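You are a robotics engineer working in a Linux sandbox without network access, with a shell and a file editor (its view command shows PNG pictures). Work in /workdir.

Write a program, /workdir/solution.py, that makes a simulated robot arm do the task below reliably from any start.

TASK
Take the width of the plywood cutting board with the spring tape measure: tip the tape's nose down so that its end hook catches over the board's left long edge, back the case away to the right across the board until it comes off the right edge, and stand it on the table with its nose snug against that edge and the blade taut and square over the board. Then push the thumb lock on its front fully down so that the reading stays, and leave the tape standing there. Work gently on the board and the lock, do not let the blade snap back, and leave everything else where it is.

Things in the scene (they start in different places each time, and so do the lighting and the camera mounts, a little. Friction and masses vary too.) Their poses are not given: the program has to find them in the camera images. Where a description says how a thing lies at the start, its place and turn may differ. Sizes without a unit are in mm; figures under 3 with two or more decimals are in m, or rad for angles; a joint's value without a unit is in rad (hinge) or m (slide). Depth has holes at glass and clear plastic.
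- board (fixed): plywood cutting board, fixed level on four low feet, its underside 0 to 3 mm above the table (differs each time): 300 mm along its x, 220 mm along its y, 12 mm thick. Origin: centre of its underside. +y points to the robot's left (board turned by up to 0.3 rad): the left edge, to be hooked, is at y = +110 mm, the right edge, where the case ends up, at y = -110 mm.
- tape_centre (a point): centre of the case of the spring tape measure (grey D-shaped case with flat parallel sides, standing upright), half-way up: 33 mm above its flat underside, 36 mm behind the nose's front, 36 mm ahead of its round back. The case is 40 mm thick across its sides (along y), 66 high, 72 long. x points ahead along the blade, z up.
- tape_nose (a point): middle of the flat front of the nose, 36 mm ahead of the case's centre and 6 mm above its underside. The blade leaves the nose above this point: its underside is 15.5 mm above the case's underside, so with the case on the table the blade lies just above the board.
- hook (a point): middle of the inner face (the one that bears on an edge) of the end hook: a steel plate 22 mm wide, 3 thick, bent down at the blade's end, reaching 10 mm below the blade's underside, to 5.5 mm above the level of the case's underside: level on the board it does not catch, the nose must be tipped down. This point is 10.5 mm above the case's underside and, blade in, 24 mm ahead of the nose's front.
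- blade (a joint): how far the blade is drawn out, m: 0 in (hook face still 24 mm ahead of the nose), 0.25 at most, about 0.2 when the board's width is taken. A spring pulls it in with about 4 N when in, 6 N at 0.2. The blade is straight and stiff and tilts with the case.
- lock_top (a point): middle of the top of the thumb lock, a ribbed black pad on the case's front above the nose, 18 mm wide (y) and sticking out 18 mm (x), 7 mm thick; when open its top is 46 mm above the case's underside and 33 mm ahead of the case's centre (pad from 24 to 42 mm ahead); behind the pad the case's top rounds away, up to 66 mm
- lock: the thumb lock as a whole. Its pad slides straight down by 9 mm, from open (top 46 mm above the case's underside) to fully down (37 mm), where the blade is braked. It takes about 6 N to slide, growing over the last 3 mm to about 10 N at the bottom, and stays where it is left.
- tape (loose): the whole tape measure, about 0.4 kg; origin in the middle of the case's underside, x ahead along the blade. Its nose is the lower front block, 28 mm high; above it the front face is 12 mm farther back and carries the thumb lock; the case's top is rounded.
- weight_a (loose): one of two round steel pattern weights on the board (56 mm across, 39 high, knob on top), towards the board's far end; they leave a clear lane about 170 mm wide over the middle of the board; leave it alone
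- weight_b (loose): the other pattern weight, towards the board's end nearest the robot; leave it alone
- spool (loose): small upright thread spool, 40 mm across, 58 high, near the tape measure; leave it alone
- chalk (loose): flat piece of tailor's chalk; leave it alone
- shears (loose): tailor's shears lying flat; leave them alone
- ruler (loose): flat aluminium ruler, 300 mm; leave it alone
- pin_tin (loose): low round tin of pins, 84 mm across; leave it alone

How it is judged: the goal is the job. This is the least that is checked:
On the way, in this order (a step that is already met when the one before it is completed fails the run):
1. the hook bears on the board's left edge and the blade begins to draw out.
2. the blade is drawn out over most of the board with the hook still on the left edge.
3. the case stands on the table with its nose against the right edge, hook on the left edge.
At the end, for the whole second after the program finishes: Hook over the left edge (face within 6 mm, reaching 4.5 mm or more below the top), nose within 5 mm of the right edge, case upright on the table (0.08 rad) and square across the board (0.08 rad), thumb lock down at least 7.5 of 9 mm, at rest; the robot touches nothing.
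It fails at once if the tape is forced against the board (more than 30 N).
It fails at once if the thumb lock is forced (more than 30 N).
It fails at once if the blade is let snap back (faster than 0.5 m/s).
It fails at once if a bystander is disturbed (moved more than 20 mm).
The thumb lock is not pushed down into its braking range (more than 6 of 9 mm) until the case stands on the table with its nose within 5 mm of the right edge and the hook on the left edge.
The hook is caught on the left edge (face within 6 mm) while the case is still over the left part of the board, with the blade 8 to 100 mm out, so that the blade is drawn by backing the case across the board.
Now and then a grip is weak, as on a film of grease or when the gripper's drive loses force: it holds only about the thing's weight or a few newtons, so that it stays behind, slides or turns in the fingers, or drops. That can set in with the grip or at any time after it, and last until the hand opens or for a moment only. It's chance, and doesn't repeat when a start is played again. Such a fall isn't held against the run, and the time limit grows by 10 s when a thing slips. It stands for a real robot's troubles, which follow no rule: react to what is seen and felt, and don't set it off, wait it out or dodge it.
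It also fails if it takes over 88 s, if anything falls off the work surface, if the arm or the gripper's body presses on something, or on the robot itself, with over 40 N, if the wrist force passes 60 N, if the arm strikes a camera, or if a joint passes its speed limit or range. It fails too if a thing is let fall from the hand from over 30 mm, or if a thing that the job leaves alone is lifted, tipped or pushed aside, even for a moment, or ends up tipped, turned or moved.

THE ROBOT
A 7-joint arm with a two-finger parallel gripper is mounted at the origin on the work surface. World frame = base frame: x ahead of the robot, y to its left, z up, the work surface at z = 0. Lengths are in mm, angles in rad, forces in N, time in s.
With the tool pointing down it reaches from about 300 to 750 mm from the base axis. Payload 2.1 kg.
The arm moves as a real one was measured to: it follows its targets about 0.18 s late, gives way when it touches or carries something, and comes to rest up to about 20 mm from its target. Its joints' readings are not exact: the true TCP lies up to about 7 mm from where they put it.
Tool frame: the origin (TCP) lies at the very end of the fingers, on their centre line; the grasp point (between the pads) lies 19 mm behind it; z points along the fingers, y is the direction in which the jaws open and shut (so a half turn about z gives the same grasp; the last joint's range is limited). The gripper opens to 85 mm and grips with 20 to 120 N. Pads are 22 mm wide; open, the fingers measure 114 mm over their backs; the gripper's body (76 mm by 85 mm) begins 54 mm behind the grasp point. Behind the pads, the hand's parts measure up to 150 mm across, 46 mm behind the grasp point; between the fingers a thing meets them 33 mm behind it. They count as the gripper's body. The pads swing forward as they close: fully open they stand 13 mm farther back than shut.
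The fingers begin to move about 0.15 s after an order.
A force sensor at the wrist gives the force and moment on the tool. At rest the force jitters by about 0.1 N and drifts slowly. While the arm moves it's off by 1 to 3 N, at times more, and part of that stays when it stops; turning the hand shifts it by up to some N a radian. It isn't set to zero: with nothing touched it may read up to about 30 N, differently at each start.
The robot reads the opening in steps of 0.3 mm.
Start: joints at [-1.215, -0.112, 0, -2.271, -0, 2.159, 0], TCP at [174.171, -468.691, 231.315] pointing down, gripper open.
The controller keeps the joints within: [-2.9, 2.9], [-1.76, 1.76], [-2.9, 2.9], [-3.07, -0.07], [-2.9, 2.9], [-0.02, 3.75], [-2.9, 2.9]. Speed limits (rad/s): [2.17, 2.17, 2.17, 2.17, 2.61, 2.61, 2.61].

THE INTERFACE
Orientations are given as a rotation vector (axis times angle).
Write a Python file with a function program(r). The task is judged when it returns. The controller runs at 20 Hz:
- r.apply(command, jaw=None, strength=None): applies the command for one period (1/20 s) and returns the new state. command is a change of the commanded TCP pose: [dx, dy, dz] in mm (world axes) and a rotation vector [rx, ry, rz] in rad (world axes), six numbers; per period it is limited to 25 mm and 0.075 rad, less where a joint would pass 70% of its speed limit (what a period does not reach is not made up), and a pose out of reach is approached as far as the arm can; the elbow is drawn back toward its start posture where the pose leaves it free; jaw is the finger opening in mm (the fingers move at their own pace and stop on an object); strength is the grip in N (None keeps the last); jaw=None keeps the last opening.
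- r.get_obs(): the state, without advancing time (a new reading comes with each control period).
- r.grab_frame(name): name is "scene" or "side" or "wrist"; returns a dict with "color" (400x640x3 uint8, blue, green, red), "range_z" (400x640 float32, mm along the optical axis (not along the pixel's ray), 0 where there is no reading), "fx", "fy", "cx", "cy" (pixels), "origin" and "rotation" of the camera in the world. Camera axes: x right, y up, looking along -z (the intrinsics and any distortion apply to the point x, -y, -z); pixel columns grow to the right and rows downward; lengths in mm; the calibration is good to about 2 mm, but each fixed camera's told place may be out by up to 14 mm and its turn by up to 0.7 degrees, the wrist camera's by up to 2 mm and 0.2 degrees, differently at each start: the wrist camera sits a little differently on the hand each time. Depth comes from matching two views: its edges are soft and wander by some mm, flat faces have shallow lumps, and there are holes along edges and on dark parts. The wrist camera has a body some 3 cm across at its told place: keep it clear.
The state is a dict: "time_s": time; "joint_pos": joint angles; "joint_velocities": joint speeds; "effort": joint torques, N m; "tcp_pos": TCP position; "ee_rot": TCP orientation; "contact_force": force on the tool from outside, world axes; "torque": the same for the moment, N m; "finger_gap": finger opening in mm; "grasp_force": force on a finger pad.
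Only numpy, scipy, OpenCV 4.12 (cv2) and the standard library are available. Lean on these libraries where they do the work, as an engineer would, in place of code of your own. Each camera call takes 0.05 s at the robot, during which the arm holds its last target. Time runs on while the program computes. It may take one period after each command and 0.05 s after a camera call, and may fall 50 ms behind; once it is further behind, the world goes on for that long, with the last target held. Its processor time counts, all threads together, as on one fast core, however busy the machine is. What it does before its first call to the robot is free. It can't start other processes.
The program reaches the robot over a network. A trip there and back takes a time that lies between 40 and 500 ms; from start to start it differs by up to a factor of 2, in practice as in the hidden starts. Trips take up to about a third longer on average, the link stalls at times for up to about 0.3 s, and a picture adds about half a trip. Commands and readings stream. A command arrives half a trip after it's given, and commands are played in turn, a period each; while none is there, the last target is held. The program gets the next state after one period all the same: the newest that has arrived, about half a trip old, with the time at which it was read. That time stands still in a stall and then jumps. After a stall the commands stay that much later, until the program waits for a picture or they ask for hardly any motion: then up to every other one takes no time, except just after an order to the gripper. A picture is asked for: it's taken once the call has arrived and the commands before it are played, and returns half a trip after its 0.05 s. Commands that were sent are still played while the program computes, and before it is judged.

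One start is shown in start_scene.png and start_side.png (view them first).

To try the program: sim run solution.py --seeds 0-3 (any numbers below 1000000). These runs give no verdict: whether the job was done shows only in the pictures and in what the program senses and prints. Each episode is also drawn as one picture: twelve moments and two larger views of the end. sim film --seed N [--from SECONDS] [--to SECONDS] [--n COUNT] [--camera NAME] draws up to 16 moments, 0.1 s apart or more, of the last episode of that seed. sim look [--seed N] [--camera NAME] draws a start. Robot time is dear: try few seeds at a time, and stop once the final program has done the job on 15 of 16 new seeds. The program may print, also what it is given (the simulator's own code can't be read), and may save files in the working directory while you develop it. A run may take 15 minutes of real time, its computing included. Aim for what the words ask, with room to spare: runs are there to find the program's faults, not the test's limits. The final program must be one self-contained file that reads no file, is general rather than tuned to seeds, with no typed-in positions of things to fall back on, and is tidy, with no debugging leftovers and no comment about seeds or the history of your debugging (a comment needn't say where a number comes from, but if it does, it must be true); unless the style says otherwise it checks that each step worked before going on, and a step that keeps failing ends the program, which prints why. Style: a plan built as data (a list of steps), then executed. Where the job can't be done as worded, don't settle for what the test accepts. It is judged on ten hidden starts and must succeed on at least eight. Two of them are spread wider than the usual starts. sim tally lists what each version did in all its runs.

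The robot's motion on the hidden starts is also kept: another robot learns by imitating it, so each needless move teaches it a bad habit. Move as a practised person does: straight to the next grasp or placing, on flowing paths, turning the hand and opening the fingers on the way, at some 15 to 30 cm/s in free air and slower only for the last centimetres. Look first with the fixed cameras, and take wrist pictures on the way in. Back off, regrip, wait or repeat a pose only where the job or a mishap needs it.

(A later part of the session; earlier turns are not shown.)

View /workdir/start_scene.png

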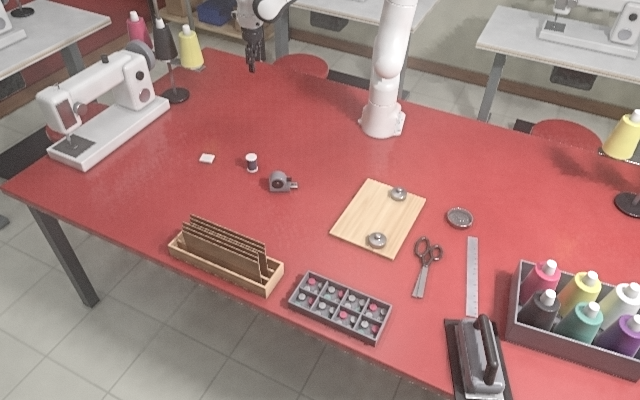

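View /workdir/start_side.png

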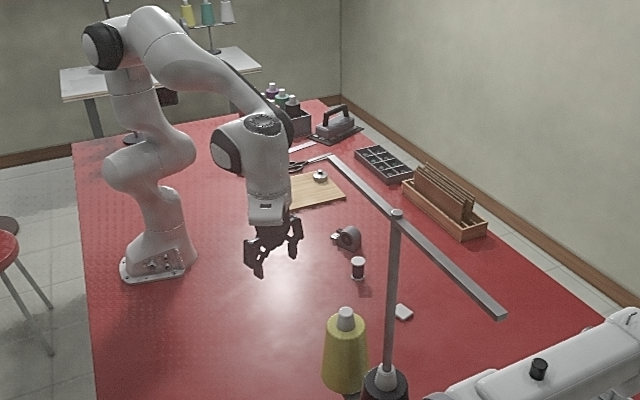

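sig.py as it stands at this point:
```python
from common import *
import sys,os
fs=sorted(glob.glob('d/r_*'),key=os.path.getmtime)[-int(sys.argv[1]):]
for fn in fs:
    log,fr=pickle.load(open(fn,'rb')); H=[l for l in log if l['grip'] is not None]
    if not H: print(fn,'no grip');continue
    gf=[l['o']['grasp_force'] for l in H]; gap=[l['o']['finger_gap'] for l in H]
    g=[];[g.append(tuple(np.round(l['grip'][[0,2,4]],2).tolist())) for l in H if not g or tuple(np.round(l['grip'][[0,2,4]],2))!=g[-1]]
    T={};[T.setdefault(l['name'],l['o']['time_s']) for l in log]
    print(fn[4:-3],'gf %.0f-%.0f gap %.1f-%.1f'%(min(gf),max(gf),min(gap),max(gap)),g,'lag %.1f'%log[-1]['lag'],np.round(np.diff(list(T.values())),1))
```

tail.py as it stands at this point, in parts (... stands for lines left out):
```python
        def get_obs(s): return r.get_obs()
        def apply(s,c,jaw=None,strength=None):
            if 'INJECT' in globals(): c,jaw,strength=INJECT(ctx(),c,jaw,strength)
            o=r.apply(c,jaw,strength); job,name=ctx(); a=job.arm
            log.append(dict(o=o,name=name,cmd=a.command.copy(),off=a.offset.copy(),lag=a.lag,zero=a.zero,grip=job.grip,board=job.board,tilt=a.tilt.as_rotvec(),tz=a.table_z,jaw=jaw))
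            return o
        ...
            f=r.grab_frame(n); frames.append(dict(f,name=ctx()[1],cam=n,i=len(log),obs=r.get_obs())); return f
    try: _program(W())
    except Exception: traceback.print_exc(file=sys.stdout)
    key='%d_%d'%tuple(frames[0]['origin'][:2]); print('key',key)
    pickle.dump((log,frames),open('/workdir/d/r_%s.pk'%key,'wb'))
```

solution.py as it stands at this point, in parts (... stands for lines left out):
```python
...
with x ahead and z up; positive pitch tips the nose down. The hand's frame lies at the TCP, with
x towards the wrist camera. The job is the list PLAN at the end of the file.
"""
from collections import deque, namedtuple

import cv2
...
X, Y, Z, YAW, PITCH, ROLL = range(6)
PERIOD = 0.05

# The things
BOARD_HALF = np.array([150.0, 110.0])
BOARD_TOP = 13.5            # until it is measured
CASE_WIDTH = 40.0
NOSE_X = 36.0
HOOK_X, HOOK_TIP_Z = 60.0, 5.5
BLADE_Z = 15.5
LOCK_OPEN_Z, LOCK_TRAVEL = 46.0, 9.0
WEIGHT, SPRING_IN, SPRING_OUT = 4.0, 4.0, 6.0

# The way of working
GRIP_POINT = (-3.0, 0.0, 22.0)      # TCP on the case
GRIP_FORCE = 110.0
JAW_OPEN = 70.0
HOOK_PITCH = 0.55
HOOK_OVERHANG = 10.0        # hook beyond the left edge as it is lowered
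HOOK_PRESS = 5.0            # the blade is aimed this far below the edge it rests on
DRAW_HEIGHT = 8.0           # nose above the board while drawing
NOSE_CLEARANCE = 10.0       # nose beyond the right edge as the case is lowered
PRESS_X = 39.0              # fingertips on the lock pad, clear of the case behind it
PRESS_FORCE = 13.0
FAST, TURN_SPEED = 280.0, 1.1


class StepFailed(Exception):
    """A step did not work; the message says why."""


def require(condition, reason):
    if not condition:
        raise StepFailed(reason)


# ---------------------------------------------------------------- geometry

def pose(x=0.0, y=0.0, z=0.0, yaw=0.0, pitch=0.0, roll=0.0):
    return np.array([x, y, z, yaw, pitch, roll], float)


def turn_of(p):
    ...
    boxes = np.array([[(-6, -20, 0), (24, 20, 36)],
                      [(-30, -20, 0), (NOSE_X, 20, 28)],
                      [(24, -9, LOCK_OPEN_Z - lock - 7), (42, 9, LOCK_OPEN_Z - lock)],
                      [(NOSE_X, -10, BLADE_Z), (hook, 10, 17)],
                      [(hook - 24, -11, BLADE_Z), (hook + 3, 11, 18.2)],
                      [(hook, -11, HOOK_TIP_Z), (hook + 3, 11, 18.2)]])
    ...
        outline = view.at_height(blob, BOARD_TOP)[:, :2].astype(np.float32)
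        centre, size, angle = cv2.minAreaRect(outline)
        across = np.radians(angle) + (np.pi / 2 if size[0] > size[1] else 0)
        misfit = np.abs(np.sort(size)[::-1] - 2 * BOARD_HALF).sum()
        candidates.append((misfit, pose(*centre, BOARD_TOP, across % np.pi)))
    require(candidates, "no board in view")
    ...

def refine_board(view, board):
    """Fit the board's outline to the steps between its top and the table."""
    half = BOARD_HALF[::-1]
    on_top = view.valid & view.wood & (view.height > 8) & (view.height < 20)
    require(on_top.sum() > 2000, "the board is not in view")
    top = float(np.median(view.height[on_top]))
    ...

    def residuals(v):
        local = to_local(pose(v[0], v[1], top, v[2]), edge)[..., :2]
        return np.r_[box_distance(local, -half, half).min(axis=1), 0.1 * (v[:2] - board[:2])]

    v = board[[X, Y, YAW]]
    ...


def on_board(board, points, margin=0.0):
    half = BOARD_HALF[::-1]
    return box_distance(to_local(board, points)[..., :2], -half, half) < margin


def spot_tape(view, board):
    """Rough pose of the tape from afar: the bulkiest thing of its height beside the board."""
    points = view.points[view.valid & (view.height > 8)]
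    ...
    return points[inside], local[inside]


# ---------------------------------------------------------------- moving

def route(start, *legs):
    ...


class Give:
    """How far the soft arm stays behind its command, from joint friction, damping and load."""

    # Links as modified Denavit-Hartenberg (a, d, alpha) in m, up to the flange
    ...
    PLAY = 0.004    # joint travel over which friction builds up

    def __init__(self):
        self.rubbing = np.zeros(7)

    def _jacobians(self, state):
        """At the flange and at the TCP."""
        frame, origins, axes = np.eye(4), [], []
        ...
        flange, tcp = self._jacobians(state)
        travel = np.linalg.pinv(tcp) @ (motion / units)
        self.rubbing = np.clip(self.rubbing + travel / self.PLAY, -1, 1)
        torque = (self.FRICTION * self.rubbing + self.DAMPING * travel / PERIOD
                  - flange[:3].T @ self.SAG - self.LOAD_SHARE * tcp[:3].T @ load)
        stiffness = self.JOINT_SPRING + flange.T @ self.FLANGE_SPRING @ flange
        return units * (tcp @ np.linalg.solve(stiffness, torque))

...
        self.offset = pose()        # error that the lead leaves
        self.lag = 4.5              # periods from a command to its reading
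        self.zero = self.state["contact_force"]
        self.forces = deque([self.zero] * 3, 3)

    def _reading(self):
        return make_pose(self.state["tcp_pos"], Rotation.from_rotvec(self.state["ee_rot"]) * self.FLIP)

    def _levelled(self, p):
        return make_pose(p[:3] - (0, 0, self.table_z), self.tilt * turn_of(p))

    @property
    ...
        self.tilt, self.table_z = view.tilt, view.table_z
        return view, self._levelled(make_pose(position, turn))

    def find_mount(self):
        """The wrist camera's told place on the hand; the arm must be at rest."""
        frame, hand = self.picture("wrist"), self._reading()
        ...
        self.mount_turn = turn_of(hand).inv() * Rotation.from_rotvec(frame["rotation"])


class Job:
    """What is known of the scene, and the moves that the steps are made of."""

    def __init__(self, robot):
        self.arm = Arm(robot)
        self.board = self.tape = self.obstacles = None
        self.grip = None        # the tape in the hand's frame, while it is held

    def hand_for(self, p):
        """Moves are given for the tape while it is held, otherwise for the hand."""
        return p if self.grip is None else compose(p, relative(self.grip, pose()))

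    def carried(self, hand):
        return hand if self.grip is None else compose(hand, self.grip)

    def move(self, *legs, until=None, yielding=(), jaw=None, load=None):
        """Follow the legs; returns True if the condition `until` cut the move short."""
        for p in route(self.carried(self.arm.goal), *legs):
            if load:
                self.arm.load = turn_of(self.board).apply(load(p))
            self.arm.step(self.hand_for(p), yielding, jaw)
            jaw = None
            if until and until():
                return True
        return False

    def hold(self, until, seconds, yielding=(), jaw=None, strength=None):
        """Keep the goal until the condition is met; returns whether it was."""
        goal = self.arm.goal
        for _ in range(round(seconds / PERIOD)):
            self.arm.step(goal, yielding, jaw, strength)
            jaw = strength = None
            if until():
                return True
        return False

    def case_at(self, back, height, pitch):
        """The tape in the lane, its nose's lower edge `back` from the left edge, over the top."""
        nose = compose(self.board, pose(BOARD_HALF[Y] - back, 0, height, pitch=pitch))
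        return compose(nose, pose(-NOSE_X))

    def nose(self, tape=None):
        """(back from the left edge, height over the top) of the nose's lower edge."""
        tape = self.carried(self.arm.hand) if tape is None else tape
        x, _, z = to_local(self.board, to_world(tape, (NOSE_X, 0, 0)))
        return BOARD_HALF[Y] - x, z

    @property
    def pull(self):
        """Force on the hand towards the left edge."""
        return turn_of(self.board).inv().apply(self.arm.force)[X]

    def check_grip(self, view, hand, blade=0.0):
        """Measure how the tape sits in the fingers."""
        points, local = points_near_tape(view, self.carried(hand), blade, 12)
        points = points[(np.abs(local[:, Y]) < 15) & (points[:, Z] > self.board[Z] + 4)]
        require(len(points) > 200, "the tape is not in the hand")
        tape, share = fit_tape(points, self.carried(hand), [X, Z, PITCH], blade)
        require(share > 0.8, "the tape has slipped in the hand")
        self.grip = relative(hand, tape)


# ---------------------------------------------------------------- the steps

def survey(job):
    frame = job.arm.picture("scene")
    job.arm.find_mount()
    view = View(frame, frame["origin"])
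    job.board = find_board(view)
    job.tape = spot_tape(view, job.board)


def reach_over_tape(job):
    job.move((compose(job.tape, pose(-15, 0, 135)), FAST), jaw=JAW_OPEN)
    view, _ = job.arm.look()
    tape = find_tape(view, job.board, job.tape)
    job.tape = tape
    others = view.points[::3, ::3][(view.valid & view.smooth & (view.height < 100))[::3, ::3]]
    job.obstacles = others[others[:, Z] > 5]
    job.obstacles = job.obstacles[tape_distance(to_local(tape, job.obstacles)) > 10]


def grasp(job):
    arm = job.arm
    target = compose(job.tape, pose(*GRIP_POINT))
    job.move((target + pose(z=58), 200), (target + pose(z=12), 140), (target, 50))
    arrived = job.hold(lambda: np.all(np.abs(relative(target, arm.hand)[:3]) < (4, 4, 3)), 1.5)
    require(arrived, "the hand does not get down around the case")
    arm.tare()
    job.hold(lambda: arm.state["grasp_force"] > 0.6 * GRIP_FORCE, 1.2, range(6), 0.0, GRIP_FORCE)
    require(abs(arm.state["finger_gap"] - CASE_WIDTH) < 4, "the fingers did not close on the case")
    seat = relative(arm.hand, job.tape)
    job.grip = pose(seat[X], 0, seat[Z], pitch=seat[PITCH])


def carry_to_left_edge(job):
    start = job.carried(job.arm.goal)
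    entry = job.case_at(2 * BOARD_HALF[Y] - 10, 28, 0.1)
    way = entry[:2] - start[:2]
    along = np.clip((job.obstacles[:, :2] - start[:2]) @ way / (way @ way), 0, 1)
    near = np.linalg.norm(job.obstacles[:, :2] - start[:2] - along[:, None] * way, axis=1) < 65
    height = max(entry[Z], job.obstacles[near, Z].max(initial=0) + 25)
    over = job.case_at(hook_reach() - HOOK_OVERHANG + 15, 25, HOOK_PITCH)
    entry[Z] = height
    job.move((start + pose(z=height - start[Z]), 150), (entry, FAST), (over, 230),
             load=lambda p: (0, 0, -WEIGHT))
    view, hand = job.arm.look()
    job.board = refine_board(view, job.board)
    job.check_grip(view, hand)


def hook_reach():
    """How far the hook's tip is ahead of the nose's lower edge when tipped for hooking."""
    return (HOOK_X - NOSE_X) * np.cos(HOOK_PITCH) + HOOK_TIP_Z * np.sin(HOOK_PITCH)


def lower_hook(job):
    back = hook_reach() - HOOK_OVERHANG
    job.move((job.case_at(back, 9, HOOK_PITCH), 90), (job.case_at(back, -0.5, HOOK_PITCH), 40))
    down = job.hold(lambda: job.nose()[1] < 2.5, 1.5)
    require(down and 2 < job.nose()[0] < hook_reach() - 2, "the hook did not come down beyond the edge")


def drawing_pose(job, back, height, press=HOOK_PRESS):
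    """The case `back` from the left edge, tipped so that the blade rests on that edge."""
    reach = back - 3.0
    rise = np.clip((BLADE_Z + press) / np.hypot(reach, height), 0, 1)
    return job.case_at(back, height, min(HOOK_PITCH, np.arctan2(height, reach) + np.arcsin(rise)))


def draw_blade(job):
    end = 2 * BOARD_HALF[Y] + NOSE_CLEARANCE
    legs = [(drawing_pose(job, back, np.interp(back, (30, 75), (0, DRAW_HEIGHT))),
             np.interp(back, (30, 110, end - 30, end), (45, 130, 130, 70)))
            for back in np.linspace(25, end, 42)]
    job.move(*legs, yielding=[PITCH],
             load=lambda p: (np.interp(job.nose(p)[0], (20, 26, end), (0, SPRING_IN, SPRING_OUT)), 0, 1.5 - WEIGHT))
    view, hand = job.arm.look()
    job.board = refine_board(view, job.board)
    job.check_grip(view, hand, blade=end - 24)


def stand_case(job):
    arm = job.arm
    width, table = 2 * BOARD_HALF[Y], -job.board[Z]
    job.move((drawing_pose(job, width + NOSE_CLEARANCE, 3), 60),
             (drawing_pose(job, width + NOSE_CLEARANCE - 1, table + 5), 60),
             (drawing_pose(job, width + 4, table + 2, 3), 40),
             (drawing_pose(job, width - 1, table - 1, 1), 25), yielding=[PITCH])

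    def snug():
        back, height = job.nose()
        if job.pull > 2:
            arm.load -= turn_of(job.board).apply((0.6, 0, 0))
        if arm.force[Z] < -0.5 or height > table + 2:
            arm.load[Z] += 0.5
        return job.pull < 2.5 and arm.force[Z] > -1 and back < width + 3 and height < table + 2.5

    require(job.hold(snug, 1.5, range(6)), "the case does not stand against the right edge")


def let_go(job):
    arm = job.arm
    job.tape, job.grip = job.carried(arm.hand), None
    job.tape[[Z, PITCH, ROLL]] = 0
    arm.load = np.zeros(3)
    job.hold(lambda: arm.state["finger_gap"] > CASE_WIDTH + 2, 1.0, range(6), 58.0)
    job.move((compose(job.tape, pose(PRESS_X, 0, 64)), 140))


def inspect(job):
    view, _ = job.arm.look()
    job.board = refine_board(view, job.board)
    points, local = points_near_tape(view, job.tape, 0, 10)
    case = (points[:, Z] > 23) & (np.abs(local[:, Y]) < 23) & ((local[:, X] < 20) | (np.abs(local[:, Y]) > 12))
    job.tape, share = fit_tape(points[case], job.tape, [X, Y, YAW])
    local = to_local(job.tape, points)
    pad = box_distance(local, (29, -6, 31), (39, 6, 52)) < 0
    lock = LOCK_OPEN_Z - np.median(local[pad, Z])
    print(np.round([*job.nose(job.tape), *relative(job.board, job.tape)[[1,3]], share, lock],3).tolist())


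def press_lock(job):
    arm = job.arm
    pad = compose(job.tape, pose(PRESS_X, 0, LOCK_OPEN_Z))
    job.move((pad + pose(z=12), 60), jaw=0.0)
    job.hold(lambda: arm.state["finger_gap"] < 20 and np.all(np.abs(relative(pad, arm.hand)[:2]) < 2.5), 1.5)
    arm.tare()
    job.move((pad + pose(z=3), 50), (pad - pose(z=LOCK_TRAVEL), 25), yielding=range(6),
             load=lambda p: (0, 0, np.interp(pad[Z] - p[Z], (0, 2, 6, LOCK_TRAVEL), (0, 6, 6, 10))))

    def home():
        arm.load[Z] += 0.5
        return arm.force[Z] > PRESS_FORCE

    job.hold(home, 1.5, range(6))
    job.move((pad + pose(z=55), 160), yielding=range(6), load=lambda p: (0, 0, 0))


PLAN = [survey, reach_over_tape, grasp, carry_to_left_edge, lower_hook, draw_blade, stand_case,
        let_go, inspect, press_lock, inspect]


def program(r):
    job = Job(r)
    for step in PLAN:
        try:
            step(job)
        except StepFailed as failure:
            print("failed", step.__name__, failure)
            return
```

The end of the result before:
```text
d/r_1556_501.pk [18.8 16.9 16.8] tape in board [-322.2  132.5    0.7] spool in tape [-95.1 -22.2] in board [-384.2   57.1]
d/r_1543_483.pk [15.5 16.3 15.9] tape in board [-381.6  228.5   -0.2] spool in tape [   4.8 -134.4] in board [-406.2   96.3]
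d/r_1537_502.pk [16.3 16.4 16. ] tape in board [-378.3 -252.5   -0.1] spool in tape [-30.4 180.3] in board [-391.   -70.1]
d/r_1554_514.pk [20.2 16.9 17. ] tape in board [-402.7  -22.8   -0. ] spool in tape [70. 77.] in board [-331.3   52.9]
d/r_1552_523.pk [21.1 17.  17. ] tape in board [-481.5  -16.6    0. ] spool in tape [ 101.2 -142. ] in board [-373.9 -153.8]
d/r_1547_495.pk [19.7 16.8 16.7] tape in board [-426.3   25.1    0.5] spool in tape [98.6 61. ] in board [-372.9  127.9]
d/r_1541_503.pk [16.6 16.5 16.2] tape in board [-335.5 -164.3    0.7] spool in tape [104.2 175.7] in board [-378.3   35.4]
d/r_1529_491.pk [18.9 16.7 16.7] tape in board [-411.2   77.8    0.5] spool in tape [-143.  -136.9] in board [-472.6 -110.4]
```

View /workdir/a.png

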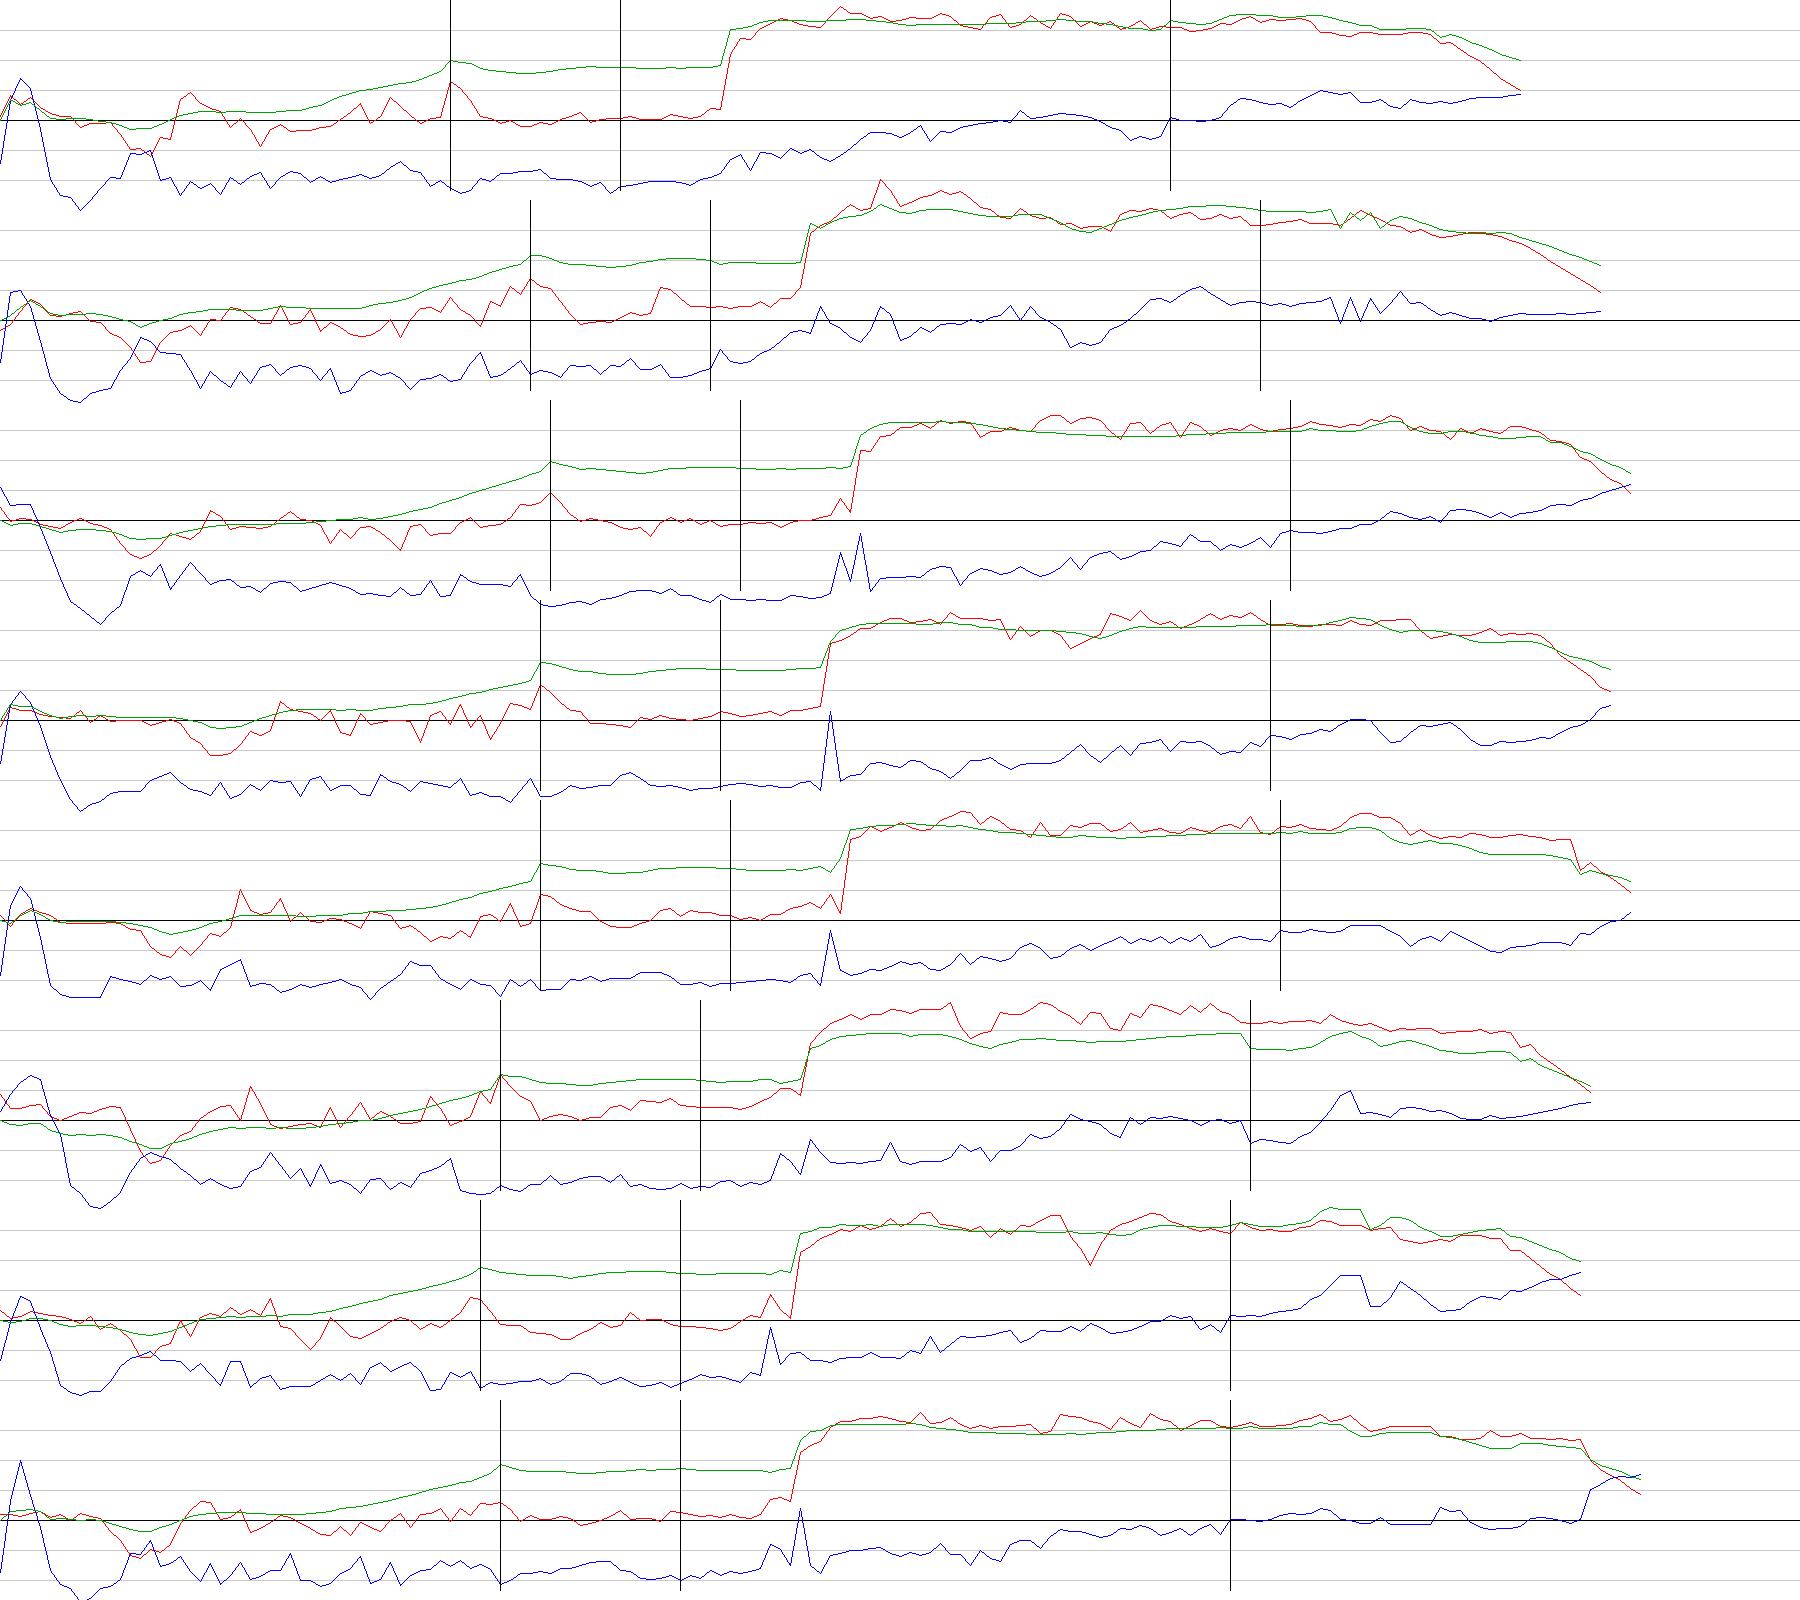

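```bash
cd /workdir; cp solution.py v_a.py; python3 - <<'E'
s=open('solution.py').read()
s=s.replace("(hook, 10, 17)]","(hook, 10, 16.5)]")
a=s.index('# The things'); b=s.index('# ---------------------------------------------------------------- geometry')
s=s[:a]+'''# The things
BOARD_HALF = np.array([110.0, 150.0])   # across and along
BOARD_WIDTH = 2 * BOARD_HALF[0]
BOARD_TOP = 13.5                        # until it is measured
CASE_WIDTH = 40.0
NOSE_X = 36.0
HOOK_X, HOOK_TIP_Z = 60.0, 5.5
BLADE_Z, BLADE_LENGTH = 15.5, 250.0
LOCK_OPEN_Z, LOCK_TRAVEL = 46.0, 9.0
WEIGHT, SPRING_IN, SPRING_OUT = 4.0, 4.5, 6.0

# The way of working
GRIP_POINT = (0.0, 0.0, 21.0)   # the TCP on the case
GRIP_FORCE = 110.0
JAW_OPEN = 70.0
LOOK_HEIGHT = 135.0
HOOK_PITCH = 0.55
HOOK_REACH = (HOOK_X - NOSE_X) * np.cos(HOOK_PITCH) + HOOK_TIP_Z * np.sin(HOOK_PITCH)
HOOK_OVERHANG = 11.0            # hook beyond the left edge as it is lowered
HOOK_PRESS = 4.0                # the blade is aimed this far below the edge it rests on
DRAW_HEIGHT = 7.0               # nose above the board while drawing
DRAW_END = BOARD_WIDTH + 10.0   # nose from the left edge when the case is lowered
PRESS_X = 39.0                  # fingertips on the lock pad, clear of the case behind it
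PRESS_FORCE = 13.5
FAST, TURN_SPEED = 280.0, 1.1
ATTEMPTS = 4


class StepFailed(Exception):
    """A step did not work; the message says why."""


def require(condition, reason):
    if not condition:
        raise StepFailed(reason)


'''+s[b:]
s=s.replace("np.sort(size)[::-1] - 2 * BOARD_HALF","np.sort(size) - 2 * BOARD_HALF")
s=s.replace("    half = BOARD_HALF[::-1]\n","").replace("-half, half","-BOARD_HALF, BOARD_HALF")

a=s.index('def spot_tape'); b=s.index('# ---------------------------------------------------------------- moving')
s=s[:a]+'''def support_under(board, points):
    """Height of what lies under the points: the board or the table."""
    return np.where(on_board(board, points), board[Z], 0.0)


def spot_tape(view, board):
    """Rough pose of the tape from afar: the bulkiest thing of its height within reach."""
    points = view.points[view.valid & (view.height > 14)]
    reach = np.hypot(*points[:, :2].T)
    points = points[(reach > 200) & (reach < 850)]
    height = points[:, Z] - np.where(on_board(board, points, 15), board[Z], 0.0)
    cell = 10.0
    bins = np.arange(-850, 851, cell)

    def density(low, high):
        chosen = points[(height > low) & (height < high)]
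        return np.histogram2d(chosen[:, X], chosen[:, Y], (bins, bins))[0]

    score = ndimage.gaussian_filter(density(40, 75), 15 / cell)
    score[ndimage.uniform_filter(density(85, 160), 15) > 0.05] = 0    # part of something taller
    require(score.max() > 0.5, "no tape measure in view")
    centre = bins[list(np.unravel_index(score.argmax(), score.shape))] + cell / 2
    near = points[(np.linalg.norm(points[:, :2] - centre, axis=1) < 60) & (height > 14)]
    return fit_standing_tape(near, support_under(board, near.mean(axis=0)), 3.0)[0]


def find_tape(view, board, near):
    """Exact pose of the tape from close by, trying the things nearest to `near` first."""
    things = [view.points[blob & view.smooth]
              for blob in view.blobs((view.height > 17) & (view.height < 88), 800)]
    things = [p for p in things if np.sum(p[:, Z] > 56) > 150]
    things.sort(key=lambda p: np.linalg.norm(p[:, :2].mean(axis=0) - near[:2]))
    for points in things[:3]:
        crown = points[points[:, Z] > points[:, Z].max() - 12].mean(axis=0)
        points = points[np.linalg.norm(points[:, :2] - crown[:2], axis=1) < 72]
        tape, share = fit_standing_tape(points, support_under(board, crown), 1.0)
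        if share < 0.9:     # it may lean on the board's edge
            tape, share = fit_tape(points, tape, list(range(6)), rounds=30)
        if share > 0.85 and np.abs(tape[[PITCH, ROLL]]).max() < 0.6:
            return tape
    raise StepFailed("no upright tape measure under the hand")


def points_in(view, frame, low, high):
    """The view's points inside a box of the frame, in that frame."""
    local = to_local(frame, view.points[::2, ::2][(view.valid & view.smooth)[::2, ::2]])
    return local[np.all((local > low) & (local < high), axis=1)]


def find_held_tape(view, hand, grip, floor, blade):
    """Pose of the tape in the hand's frame, sought first at `grip`, then wherever it may slide."""
    points = points_in(view, hand, (-45, -15, -70), (150, 15, 49))
    points = points[to_world(hand, points)[:, Z] > floor]
    require(len(points) > 200, "the tape is not in the hand")
    found, share = fit_tape(points, grip, [X, Z, PITCH], blade)
    if share < 0.85:
        sample = thin(points, 100)
        guesses = [grip + pose(x, 0, z, pitch=pitch)
                   for x in (-15, 0, 15, 30) for z in (0, -15, -30) for pitch in (-0.6, -0.3, 0, 0.3)]
        guesses.sort(key=lambda g: np.abs(tape_distance(to_local(g, sample), blade)).mean())
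        found, share = max((fit_tape(points, g, [X, Z, PITCH], blade) for g in guesses[:3]),
                           key=lambda fit: fit[1])
    require(share > 0.7, "the tape is not where the fingers can hold it")
    return pose(found[X], 0, found[Z], pitch=found[PITCH])


def blade_is_out(view, tape):
    return len(points_in(view, tape, (HOOK_X + 10, -8, BLADE_Z - 3), (HOOK_X + 50, 8, BLADE_Z + 8))) > 50


def lock_travel(view, tape):
    """How far the lock's pad is down."""
    pad = points_in(view, tape, (29, -6, 31), (40, 6, 52))
    require(len(pad) > 5, "the lock is not in view")
    return LOCK_OPEN_Z - np.median(pad[:, Z])


'''+s[b:]
s=s.replace('''    SAG = np''','''    MASS = 2.0
    SAG = np''').replace("from joint friction, damping and load","from friction, damping, mass and load")
s=s.replace("        self.rubbing = np.zeros(7)\n","        self.rubbing = np.zeros(7)\n        self.travel = np.zeros(7)\n")
s=s.replace('''        torque = (self.FRICTION * self.rubbing + self.DAMPING * travel / PERIOD
                  - flange[:3].T @ self.SAG - self.LOAD_SHARE * tcp[:3].T @ load)
''','''        inertia = self.MASS * flange[:3] @ (travel - self.travel) / PERIOD ** 2
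        self.travel = travel
        torque = (self.FRICTION * self.rubbing + self.DAMPING * travel / PERIOD
                  + flange[:3].T @ (inertia - self.SAG) - self.LOAD_SHARE * tcp[:3].T @ load)
''')
s=s.replace('''        self.forces = deque([self.zero] * 3, 3)

''','''        self.forces = deque([self.zero] * 3, 3)
        # The wrist camera's told place on the hand, taken while the arm is still at rest
        frame, hand = self.picture("wrist"), self._reading()
        self.mount_place = to_local(hand, frame["origin"])
        self.mount_turn = turn_of(hand).inv() * Rotation.from_rotvec(frame["rotation"])

''',1)
a=s.index('    def find_mount')
s=s[:a].rstrip()+'''


class Job:
    """What is known of the scene, and the moves that the steps are made of."""

    def __init__(self, robot):
        self.arm = Arm(robot)
        self.board = self.tape = self.far_things = self.near_things = None
        self.grip = None        # the tape in the hand's frame, while it is held
        self.hooked = False
        self.lane = 0.0         # where along the board the width is taken
        self.press_force = PRESS_FORCE

    def hand_for(self, p):
        """Moves are given for the tape while it is held, otherwise for the hand."""
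        return p if self.grip is None else compose(p, relative(self.grip, pose()))

    def carried(self, hand):
        return hand if self.grip is None else compose(hand, self.grip)

    def move(self, *legs, until=None, yielding=(), jaw=None, load=None):
        """Follow the legs, until a condition is met. `load` gives the force expected at a pose."""
        for p in route(self.carried(self.arm.goal), *legs):
            if load:
                self.expect(load(p))
            self.arm.step(self.hand_for(p), yielding, jaw)
            jaw = None
            if until and until():
                return

    def hold(self, until, seconds, yielding=(), jaw=None, strength=None):
        """Keep the goal until the condition is met; returns whether it was."""
        goal = self.arm.goal
        for _ in range(round(seconds / PERIOD)):
            self.arm.step(goal, yielding, jaw, strength)
            jaw = strength = None
            if until():
                return True
        return False

    def expect(self, force):
        """Brace the arm for a force given in the board's axes."""
        self.arm.load = turn_of(self.board).apply(force)

    def case_at(self, back, height, pitch):
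        """The tape in the lane, its nose's lower edge `back` from the left edge, over the top."""
        nose = compose(self.board, pose(BOARD_WIDTH / 2 - back, self.lane, height, pitch=pitch))
        return compose(nose, pose(-NOSE_X))

    def drawn_to(self, back, height=None, press=HOOK_PRESS):
        """The same, tipped so that the blade rests on the left edge."""
        if height is None:
            height = np.interp(back, (30, 75), (0, DRAW_HEIGHT))
        rise = min(1, (BLADE_Z + press) / np.hypot(back - 3, height))
        return self.case_at(back, height, min(HOOK_PITCH, np.arctan2(height, back - 3) + np.arcsin(rise)))

    def drawing_load(self, tape):
        pull = np.interp(self.nose(tape)[0], (20, 26, DRAW_END), (0, SPRING_IN, SPRING_OUT))
        return pull, 0, 1.5 - WEIGHT

    def nose(self, tape=None):
        """(back from the left edge, height over the top) of the nose's lower edge."""
        tape = self.carried(self.arm.hand) if tape is None else tape
        x, _, z = to_local(self.board, to_world(tape, (NOSE_X, 0, 0)))
        return BOARD_WIDTH / 2 - x, z

    @property
    def pull(self):
        """Force on the hand towards the left edge."""
        return turn_of(self.board).inv().apply(self.arm.force)[X]

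    @property
    def in_fingers(self):
        return abs(self.arm.state["finger_gap"] - CASE_WIDTH) < 5

    @property
    def firm(self):
        return self.in_fingers and self.arm.state["grasp_force"] > GRIP_FORCE / 2

    def see_grip(self):
        """Look at the board and at the tape in the fingers; returns whether the tape kept its seat."""
        view, hand = self.arm.look()
        grip = find_held_tape(view, hand, self.grip, self.board[Z] + 4, BLADE_LENGTH * self.hooked)
        shift, self.grip = grip - self.grip, grip
        if on_board(self.board, hand[:3], 70):
            self.board = refine_board(view, self.board)
        return np.linalg.norm(shift[:3]) < 6 and abs(shift[PITCH]) < 0.1

    def see_standing_tape(self):
        """Look at the tape as it stands on its own, and check that it takes the board's width."""
        view, _ = self.arm.look()
        self.board = refine_board(view, self.board)
        local = points_in(view, self.tape, (-45, -25, 23), (NOSE_X + 4, 25, 70))
        local = local[(local[:, X] < 18) | (np.abs(local[:, Y]) > 13)]      # without the lock's pad
        require(len(local) > 100, "the case is not where it was put")
        tape, share = fit_tape(to_world(self.tape, local), self.tape, [X, Y, YAW])
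        require(share > 0.8, "the case does not stand upright where it was put")
        self.tape = tape
        require(blade_is_out(view, tape), "the blade does not lie over the board")
        require(abs(self.nose(tape)[0] - BOARD_WIDTH) < 3.5, "the nose is not against the right edge")
        require(abs(relative(self.board, tape)[YAW]) < 0.06, "the blade is not square to the board")
        return view


# ---------------------------------------------------------------- the steps

def survey(job):
    frame = job.arm.picture("scene")
    view = View(frame, frame["origin"])
    if job.board is None:
        job.board = find_board(view)
    job.tape = spot_tape(view, job.board)
    things = view.points[view.valid & (view.height > 25) & (view.height < 100)]
    job.far_things = things[~on_board(job.board, things, 25)
                            & (np.linalg.norm(things[:, :2] - job.tape[:2], axis=1) > 120)]


def reach_over_tape(job):
    above = compose(job.tape * (1, 1, 0, 1, 0, 0), pose(-15, 0, LOOK_HEIGHT))
    job.move((above, FAST), jaw=JAW_OPEN)
    view, _ = job.arm.look()
    job.tape = find_tape(view, job.board, job.tape)
    job.hooked = job.nose(job.tape)[0] > BOARD_WIDTH - 15 and blade_is_out(view, job.tape)
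    things = points_in(view, pose(), (-1000, -1000, 5), (1000, 1000, 100))[::3]
    job.near_things = things[tape_distance(to_local(job.tape, things)) > 10]


def grasp_case(job):
    arm = job.arm
    target = compose(job.tape, pose(*GRIP_POINT))
    job.move((compose(target, pose(z=58)), 200), (compose(target, pose(z=12)), 140), (target, 50),
             until=lambda: arm.force[Z] > 15)
    arrived = job.hold(lambda: np.all(np.abs(relative(target, arm.hand)[:3]) < (5, 4, 4)), 1.5)
    require(arrived, "the hand does not get down around the case")
    arm.tare()
    closed = job.hold(lambda: job.firm, 1.0, range(6), 0.0, GRIP_FORCE)
    require(closed, "the fingers do not hold the case firmly")
    seat = relative(arm.hand, job.tape)
    job.grip = pose(seat[X], 0, seat[Z], pitch=seat[PITCH])


def carry_to_left_edge(job):
    arm = job.arm
    start = job.carried(arm.goal)
    job.lane = 0.0
    back = np.clip(job.nose(start)[0], 40, BOARD_WIDTH - 10)
    entry = job.case_at(back, 28, np.interp(back, (40, BOARD_WIDTH), (0.4, 0.1)))
    things = np.r_[job.far_things, job.near_things]
    way, offsets = entry[:2] - start[:2], things[:, :2] - start[:2]
    along = np.clip(offsets @ way / (way @ way + 1), 0, 1)
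    in_the_way = things[np.linalg.norm(offsets - along[:, None] * way, axis=1) < 70]
    entry[Z] = max(entry[Z], in_the_way[:, Z].max(initial=0) + 25)
    lifted = start + pose(z=max(0, entry[Z] - start[Z]))
    over = job.case_at(HOOK_REACH - HOOK_OVERHANG + 15, 24, HOOK_PITCH)
    light = deque([False] * 5, 5)

    def watch():
        light.append(job.nose()[1] > job.nose(start)[1] + 6 and arm.force[Z] > -1.2)
        require(job.firm, "the grip gave way")
        require(not all(light), "the tape's weight is not on the hand")

    job.move((lifted, 150), (entry, FAST), (over, 230), until=watch, load=lambda p: (0, 0, -WEIGHT))
    require(job.see_grip(), "the tape has slipped in the fingers")


def lower_hook(job):
    back = HOOK_REACH - HOOK_OVERHANG
    job.move((job.case_at(back, 9, HOOK_PITCH), 90), (job.case_at(back, -0.5, HOOK_PITCH), 40),
             until=lambda: require(job.firm, "the grip gave way"))
    down = job.hold(lambda: job.nose()[1] < 3 and 2 < job.nose()[0] < HOOK_REACH - 3, 1.5)
    require(down, "the hook did not come down beyond the left edge")


def draw_blade(job):
    start = max(job.nose(job.carried(job.arm.goal))[0], 20)
    legs = [(job.drawn_to(back), np.interp(back, (30, 100, DRAW_END - 25, DRAW_END), (45, 110, 110, 70)))
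            for back in np.linspace(min(start + 5, DRAW_END), DRAW_END, 42)]
    moments = deque(maxlen=5)

    def watch():
        back = job.nose()[0]
        require(job.firm, "the grip gave way")
        job.hooked = job.hooked or (back > 20 and job.pull > 3.5)
        if back > 40:
            require(job.hooked, "the hook did not catch")
            moments.append(turn_of(job.board).inv().apply(job.arm.state["torque"])[Y])
            require(job.pull > 3 and moments[-1] - min(moments) < 0.6, "the blade's pull fell off")

    job.move(*legs, until=watch, yielding=[PITCH], load=job.drawing_load)
    require(job.see_grip(), "the tape has slipped in the fingers")


def stand_case(job):
    arm = job.arm
    table = -job.board[Z]
    height = min(job.nose(job.carried(arm.goal))[1], 3)
    job.move((job.drawn_to(DRAW_END, height), 60), (job.drawn_to(DRAW_END - 1, table + 5), 60),
             (job.drawn_to(BOARD_WIDTH + 4, table + 2, 2), 40),
             (job.drawn_to(BOARD_WIDTH - 1, table - 1, 0), 25),
             until=lambda: require(job.in_fingers, "the case left the fingers"),
             yielding=[PITCH], load=job.drawing_load)
    load = np.array([SPRING_OUT, 0, 1.5 - WEIGHT])

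    def handed_over():
        """Ease off until the edge takes the spring's pull and the table the weight."""
        pulling = job.pull > 2.5 or job.nose()[0] > BOARD_WIDTH + 3
        hanging = arm.force[Z] < -1 or job.nose()[1] > table + 3
        load[:] += (-0.7 * pulling, 0, 0.6 * hanging)
        job.expect(load)
        return not pulling and not hanging

    require(job.hold(handed_over, 1.0, range(6)), "the case does not come to rest at the right edge")


def open_hand(job, gap):
    job.tape, job.grip = job.carried(job.arm.hand), None
    job.expect((0, 0, 0))
    opened = job.hold(lambda: job.arm.state["finger_gap"] > CASE_WIDTH + 2, 1.0, range(6), gap)
    require(opened, "the fingers do not open")


def let_go(job):
    open_hand(job, 58.0)
    job.tape[[Z, PITCH, ROLL]] = 0


def reach_over_lock(job):
    job.move((compose(job.tape, pose(PRESS_X, 0, 64)), 150))
    job.see_standing_tape()


def press_lock(job):
    arm = job.arm
    pad = compose(job.tape, pose(PRESS_X, 0, LOCK_OPEN_Z))
    job.move((pad + pose(z=12), 80), jaw=0.0)
    aligned = job.hold(lambda: arm.state["finger_gap"] < 20
                       and np.all(np.abs(relative(pad, arm.hand)[:2]) < 2.5), 2.0)
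    require(aligned, "the fingertips do not come over the lock")
    arm.tare()
    job.move((pad + pose(z=3), 50), (pad - pose(z=LOCK_TRAVEL), 25), yielding=range(6),
             until=lambda: arm.force[Z] > job.press_force,
             load=lambda p: (0, 0, np.interp(pad[Z] - p[Z], (0, 2, 6, LOCK_TRAVEL), (0, 6, 6, 11))))

    def home():
        arm.load[Z] += 0.7
        return arm.force[Z] > job.press_force

    job.hold(home, 1.2, range(6))
    job.move((pad + pose(z=55), 160), yielding=range(6), load=lambda p: (0, 0, 0))


def check_result(job):
    down = lock_travel(job.see_standing_tape(), job.tape)
    require(down > LOCK_TRAVEL - 1, "the lock is only %.1f mm down" % down)
    print("done: nose %.1f mm from the right edge, %.3f rad off square, lock %.1f mm down"
          % (job.nose(job.tape)[0] - BOARD_WIDTH, relative(job.board, job.tape)[YAW], down))


# ---------------------------------------------------------------- mishaps
# A remedy gets the hand out of trouble and returns the step to go on with.

def look_again(job):
    return survey


def back_off(job):
    """Open the fingers and rise clear, to find the tape anew."""
    if job.grip is not None:
        open_hand(job, JAW_OPEN)
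    here = job.arm.goal
    job.move((here + pose(z=max(0, 90 - here[Z])), 180), jaw=JAW_OPEN, load=lambda p: (0, 0, 0))
    return reach_over_tape


def feed_blade_back(job):
    """Follow the spring to the left edge, so that the blade runs in slowly."""
    start = job.nose(job.carried(job.arm.goal))[0]
    legs = [(job.drawn_to(back), np.interp(back, (30, 100), (50, 110)))
            for back in np.linspace(max(start - 5, 15), 15, 30)]
    job.move(*legs, until=lambda: not job.in_fingers, yielding=[PITCH], load=job.drawing_load)
    job.hooked = False


def put_down(job):
    """Stand the tape in the lane or where it was picked up, whichever is nearer."""
    here = job.carried(job.arm.goal)
    in_lane = job.case_at(np.clip(job.nose(here)[0], 45, BOARD_WIDTH - 85), 0, 0)
    place = min(in_lane, job.tape, key=lambda p: np.linalg.norm(p[:2] - here[:2]))
    if np.linalg.norm(place[:2] - here[:2]) < 25 and place is job.tape:
        place = np.r_[here[:2], place[2:]]
    height = max(here[Z], place[Z] + 10) if place is job.tape else place[Z] + 15
    job.move((place + pose(z=height - place[Z]), 150), (place + pose(z=6), 100), (place - pose(z=2), 40),
             until=lambda: not job.in_fingers or job.arm.force[Z] > 10, load=lambda p: (0, 0, -2))


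def save_tape(job):
    """After trouble with the tape in hand: go on if it sits as before, otherwise grip it anew."""
    job.hold(lambda: False, 0.15, range(6))
    try:
        require(job.in_fingers, "the fingers are empty")
        seated = job.see_grip() and job.firm and not job.slipped
    except StepFailed:
        seated = False
    job.slipped = False
    if job.in_fingers and job.hooked and job.pull > 1.5:
        if job.nose()[0] > BOARD_WIDTH + 1:
            return stand_case
        if seated:
            return draw_blade
        feed_blade_back(job)
    elif seated:
        job.hooked = False
        return carry_to_left_edge
    if job.in_fingers:
        put_down(job)
    over_board = on_board(job.board, job.arm.hand[:3])
    back_off(job)
    if job.hooked and over_board:       # the spring has fetched it
        job.tape = job.case_at(50, 0, 0)
    return reach_over_tape


def press_harder(job):
    job.press_force += 3
    return reach_over_lock


# ---------------------------------------------------------------- the plan

Step = namedtuple("Step", "action remedy skip", defaults=[lambda job: False])

PLAN = [
    Step(survey, look_again),
    Step(reach_over_tape, look_again),
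    Step(grasp_case, back_off),
    Step(carry_to_left_edge, save_tape, skip=lambda job: job.hooked),
    Step(lower_hook, save_tape, skip=lambda job: job.hooked),
    Step(draw_blade, save_tape, skip=lambda job: job.nose()[0] > BOARD_WIDTH - 15),
    Step(stand_case, back_off),
    Step(let_go, back_off),
    Step(reach_over_lock, back_off),
    Step(press_lock, lambda job: reach_over_lock),
    Step(check_result, press_harder),
]


def program(r):
    job = Job(r)
    actions = [step.action for step in PLAN]
    failures = Counter()
    index = 0
    while index < len(PLAN):
        step = PLAN[index]
        try:
            if not step.skip(job):
                step.action(job)
            index += 1
        except StepFailed as failure:
            failures[index] += 1
            print("%.1f s, %s: %s" % (job.arm.state["time_s"], step.action.__name__, failure))
            if failures[index] == ATTEMPTS:
                print("giving up: this step keeps failing")
                return
            index = actions.index(step.remedy(job))
'''
s=s.replace("from collections import deque, namedtuple","from collections import Counter, deque, namedtuple")
s=s.replace("        self.hooked = False\n        self.lane","        self.slipped = False    # it has been seen to move in this grip\n        self.hooked = False\n        self.lane")
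s=s.replace('''        if on_board(self.board, hand[:3], 70):
            self.board = refine_board(view, self.board)
        return np.linalg.norm(shift[:3]) < 6 and abs(shift[PITCH]) < 0.1
''','''        self.slipped |= np.linalg.norm(shift[:3]) > 6 or abs(shift[PITCH]) > 0.1
        if on_board(self.board, hand[:3], 70):
            self.board = refine_board(view, self.board)
        require(not self.slipped, "the tape has slipped in the fingers")
''').replace("Look at the board and at the tape in the fingers; returns whether the tape kept its seat.","Look at the board and at the tape in the fingers, and check that it has kept its seat.")
s=s.replace('require(job.see_grip(), "the tape has slipped in the fingers")','job.see_grip()')
s=s.replace("        seated = job.see_grip() and job.firm and not job.slipped\n","        job.see_grip()\n        seated = job.firm\n").replace("        seated = False\n    job.slipped = False\n","        seated = False\n")
s=s.replace("    job.grip = pose(seat[X], 0, seat[Z], pitch=seat[PITCH])\n","""    job.grip, job.slipped = pose(seat[X], 0, seat[Z], pitch=seat[PITCH]), False
    job.lane = 0.0
    if job.hooked:      # it is to be stood again, in line with its hook
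        job.lane = to_local(job.board, to_world(job.tape, (NOSE_X + BOARD_WIDTH, 0, 0)))[Y]
""").replace("    start = job.carried(arm.goal)\n    job.lane = 0.0\n","    start = job.carried(arm.goal)\n")
s=s.replace('''    opened = job.hold(lambda: job.arm.state["finger_gap"] > CASE_WIDTH + 2, 1.0, range(6), gap)
    require(opened, "the fingers do not open")
''','''    return job.hold(lambda: job.arm.state["finger_gap"] > CASE_WIDTH + 2, 1.0, range(6), gap)
''').replace("    open_hand(job, 58.0)\n",'    require(open_hand(job, 58.0), "the fingers do not open")\n')
open('solution.py','w').write(s)
E
sed -i 's/job,name=ctx(); a=job.arm/job,name=ctx(); a=job.arm/' tail.py
python3 - <<'E'
s=open('/workdir/tail.py').read()
s=s.replace("frames[0]['origin']","frames[1]['origin']")
open('/workdir/tail.py','w').write(s)
E
cat solution.py tail.py > dev.py; sim run dev.py --seeds 8-15 | grep -v drawn;  python3 sig.py 8
```

```text
seed 8: ran (20.28 s, 0.12 s of it while the program computed)
  peaks (forces smoothed over 0.04 s; joint_speed as a share of its limit): {'wrist_N': 16.68, 'joint_speed': 0.42}
  printed:
    done: nose 0.1 mm from the right edge, -0.017 rad off square, lock 8.8 mm down
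    key 1575_506
seed 9: ran (18.44 s, 0.11 s of it while the program computed)
  peaks (forces smoothed over 0.04 s; joint_speed as a share of its limit): {'wrist_N': 15.17, 'joint_speed': 0.51}
  printed:
    done: nose 0.1 mm from the right edge, -0.022 rad off square, lock 8.9 mm down
    key 1540_513
seed 10: ran (19.47 s, 0.11 s of it while the program computed)
  peaks (forces smoothed over 0.04 s; joint_speed as a share of its limit): {'wrist_N': 15.48, 'joint_speed': 0.46}
  printed:
    done: nose 0.4 mm from the right edge, -0.011 rad off square, lock 8.8 mm down
    key 1540_514
seed 11: ran (18.72 s, 0.05 s of it while the program computed)
  peaks (forces smoothed over 0.04 s; joint_speed as a share of its limit): {'wrist_N': 17.09, 'joint_speed': 0.64}
  printed:
    done: nose 0.1 mm from the right edge, -0.005 rad off square, lock 9.0 mm down
    key 1530_520
seed 12: ran (18.52 s, 0.11 s of it while the program computed)
  peaks (forces smoothed over 0.04 s; joint_speed as a share of its limit): {'wrist_N': 15.65, 'joint_speed': 0.53}
  printed:
    done: nose 0.2 mm from the right edge, -0.001 rad off square, lock 9.0 mm down
    key 1542_514
seed 13: ran (29.02 s, 0.1 s of it while the program computed)
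  peaks (forces smoothed over 0.04 s; joint_speed as a share of its limit): {'wrist_N': 18.59, 'joint_speed': 0.42}
  printed:
    17.4 s, check_result: the case is not where it was put
    18.2 s, reach_over_lock: the case is not where it was put
    done: nose 0.0 mm from the right edge, 0.001 rad off square, lock 9.0 mm down
    key 1557_509
seed 14: ran (18.0 s, 0.17 s of it while the program computed)
  peaks (forces smoothed over 0.04 s; joint_speed as a share of its limit): {'wrist_N': 16.02, 'joint_speed': 0.52}
  printed:
    done: nose -0.1 mm from the right edge, -0.009 rad off square, lock 9.0 mm down
    key 1554_498
seed 15: ran (18.8 s, 0.12 s of it while the program computed)
  peaks (forces smoothed over 0.04 s; joint_speed as a share of its limit): {'wrist_N': 15.05, 'joint_speed': 0.72}
  printed:
    done: nose 0.2 mm from the right edge, -0.005 rad off square, lock 9.1 mm down
    key 1536_478
8 run
1540_514 gf 111-111 gap 38.9-38.9 [(-0.68, -22.94, -0.0), (-0.49, -22.74, -0.01), (0.34, -22.63, -0.03)] lag 7.8 [1.5 1.7 3.1 1.5 3.3 1.9 0.4 1. ]
1540_513 gf 110-112 gap 38.9-38.9 [(1.56, -22.42, -0.01), (1.79, -22.21, -0.02), (2.7, -22.09, -0.04)] lag 5.2 [2.1 1.8 2.4 0.9 3.1 1.8 0.4 0.9]
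1530_520 gf 111-111 gap 38.9-38.9 [(-1.25, -20.69, -0.0), (-1.19, -21.29, -0.01), (-0.61, -21.24, -0.02)] lag 7.6 [1.8 1.9 2.5 1.3 3.1 1.8 0.2 0.9]
1575_506 gf 111-113 gap 38.9-38.9 [(0.47, -21.42, -0.01), (1.51, -20.84, -0.01), (2.25, -20.84, -0.03)] lag 8.1 [1.8 2.  3.6 1.3 3.3 1.7 0.3 0.9]
1542_514 gf 111-113 gap 38.9-38.9 [(0.3, -19.57, -0.01), (1.87, -20.64, -0.02), (2.77, -20.56, -0.04)] lag 6.8 [2.  1.9 2.5 0.9 3.1 1.7 0.3 0.9]
1554_498 gf 110-112 gap 38.9-38.9 [(1.91, -22.11, -0.0), (3.19, -21.93, -0.01), (4.11, -21.94, -0.03)] lag 5.2 [1.7 1.8 2.6 0.8 3.1 1.8 0.3 0.9]
1536_478 gf 111-111 gap 38.9-38.9 [(-0.23, -21.99, -0.0), (0.06, -22.94, -0.01), (0.94, -22.93, -0.03)] lag 6.1 [2.1 1.7 2.8 1.  3.3 1.7 0.2 0.9]
1557_509 gf 111-112 gap 38.9-38.9 [(0.89, -21.95, -0.01), (1.81, -22.29, -0.02), (2.61, -22.19, -0.03), (0.3, -19.98, 0.0)] lag 5.3 [1.8 1.7 2.5 0.9 3.2 1.8 0.3 0.9 4.8]
```

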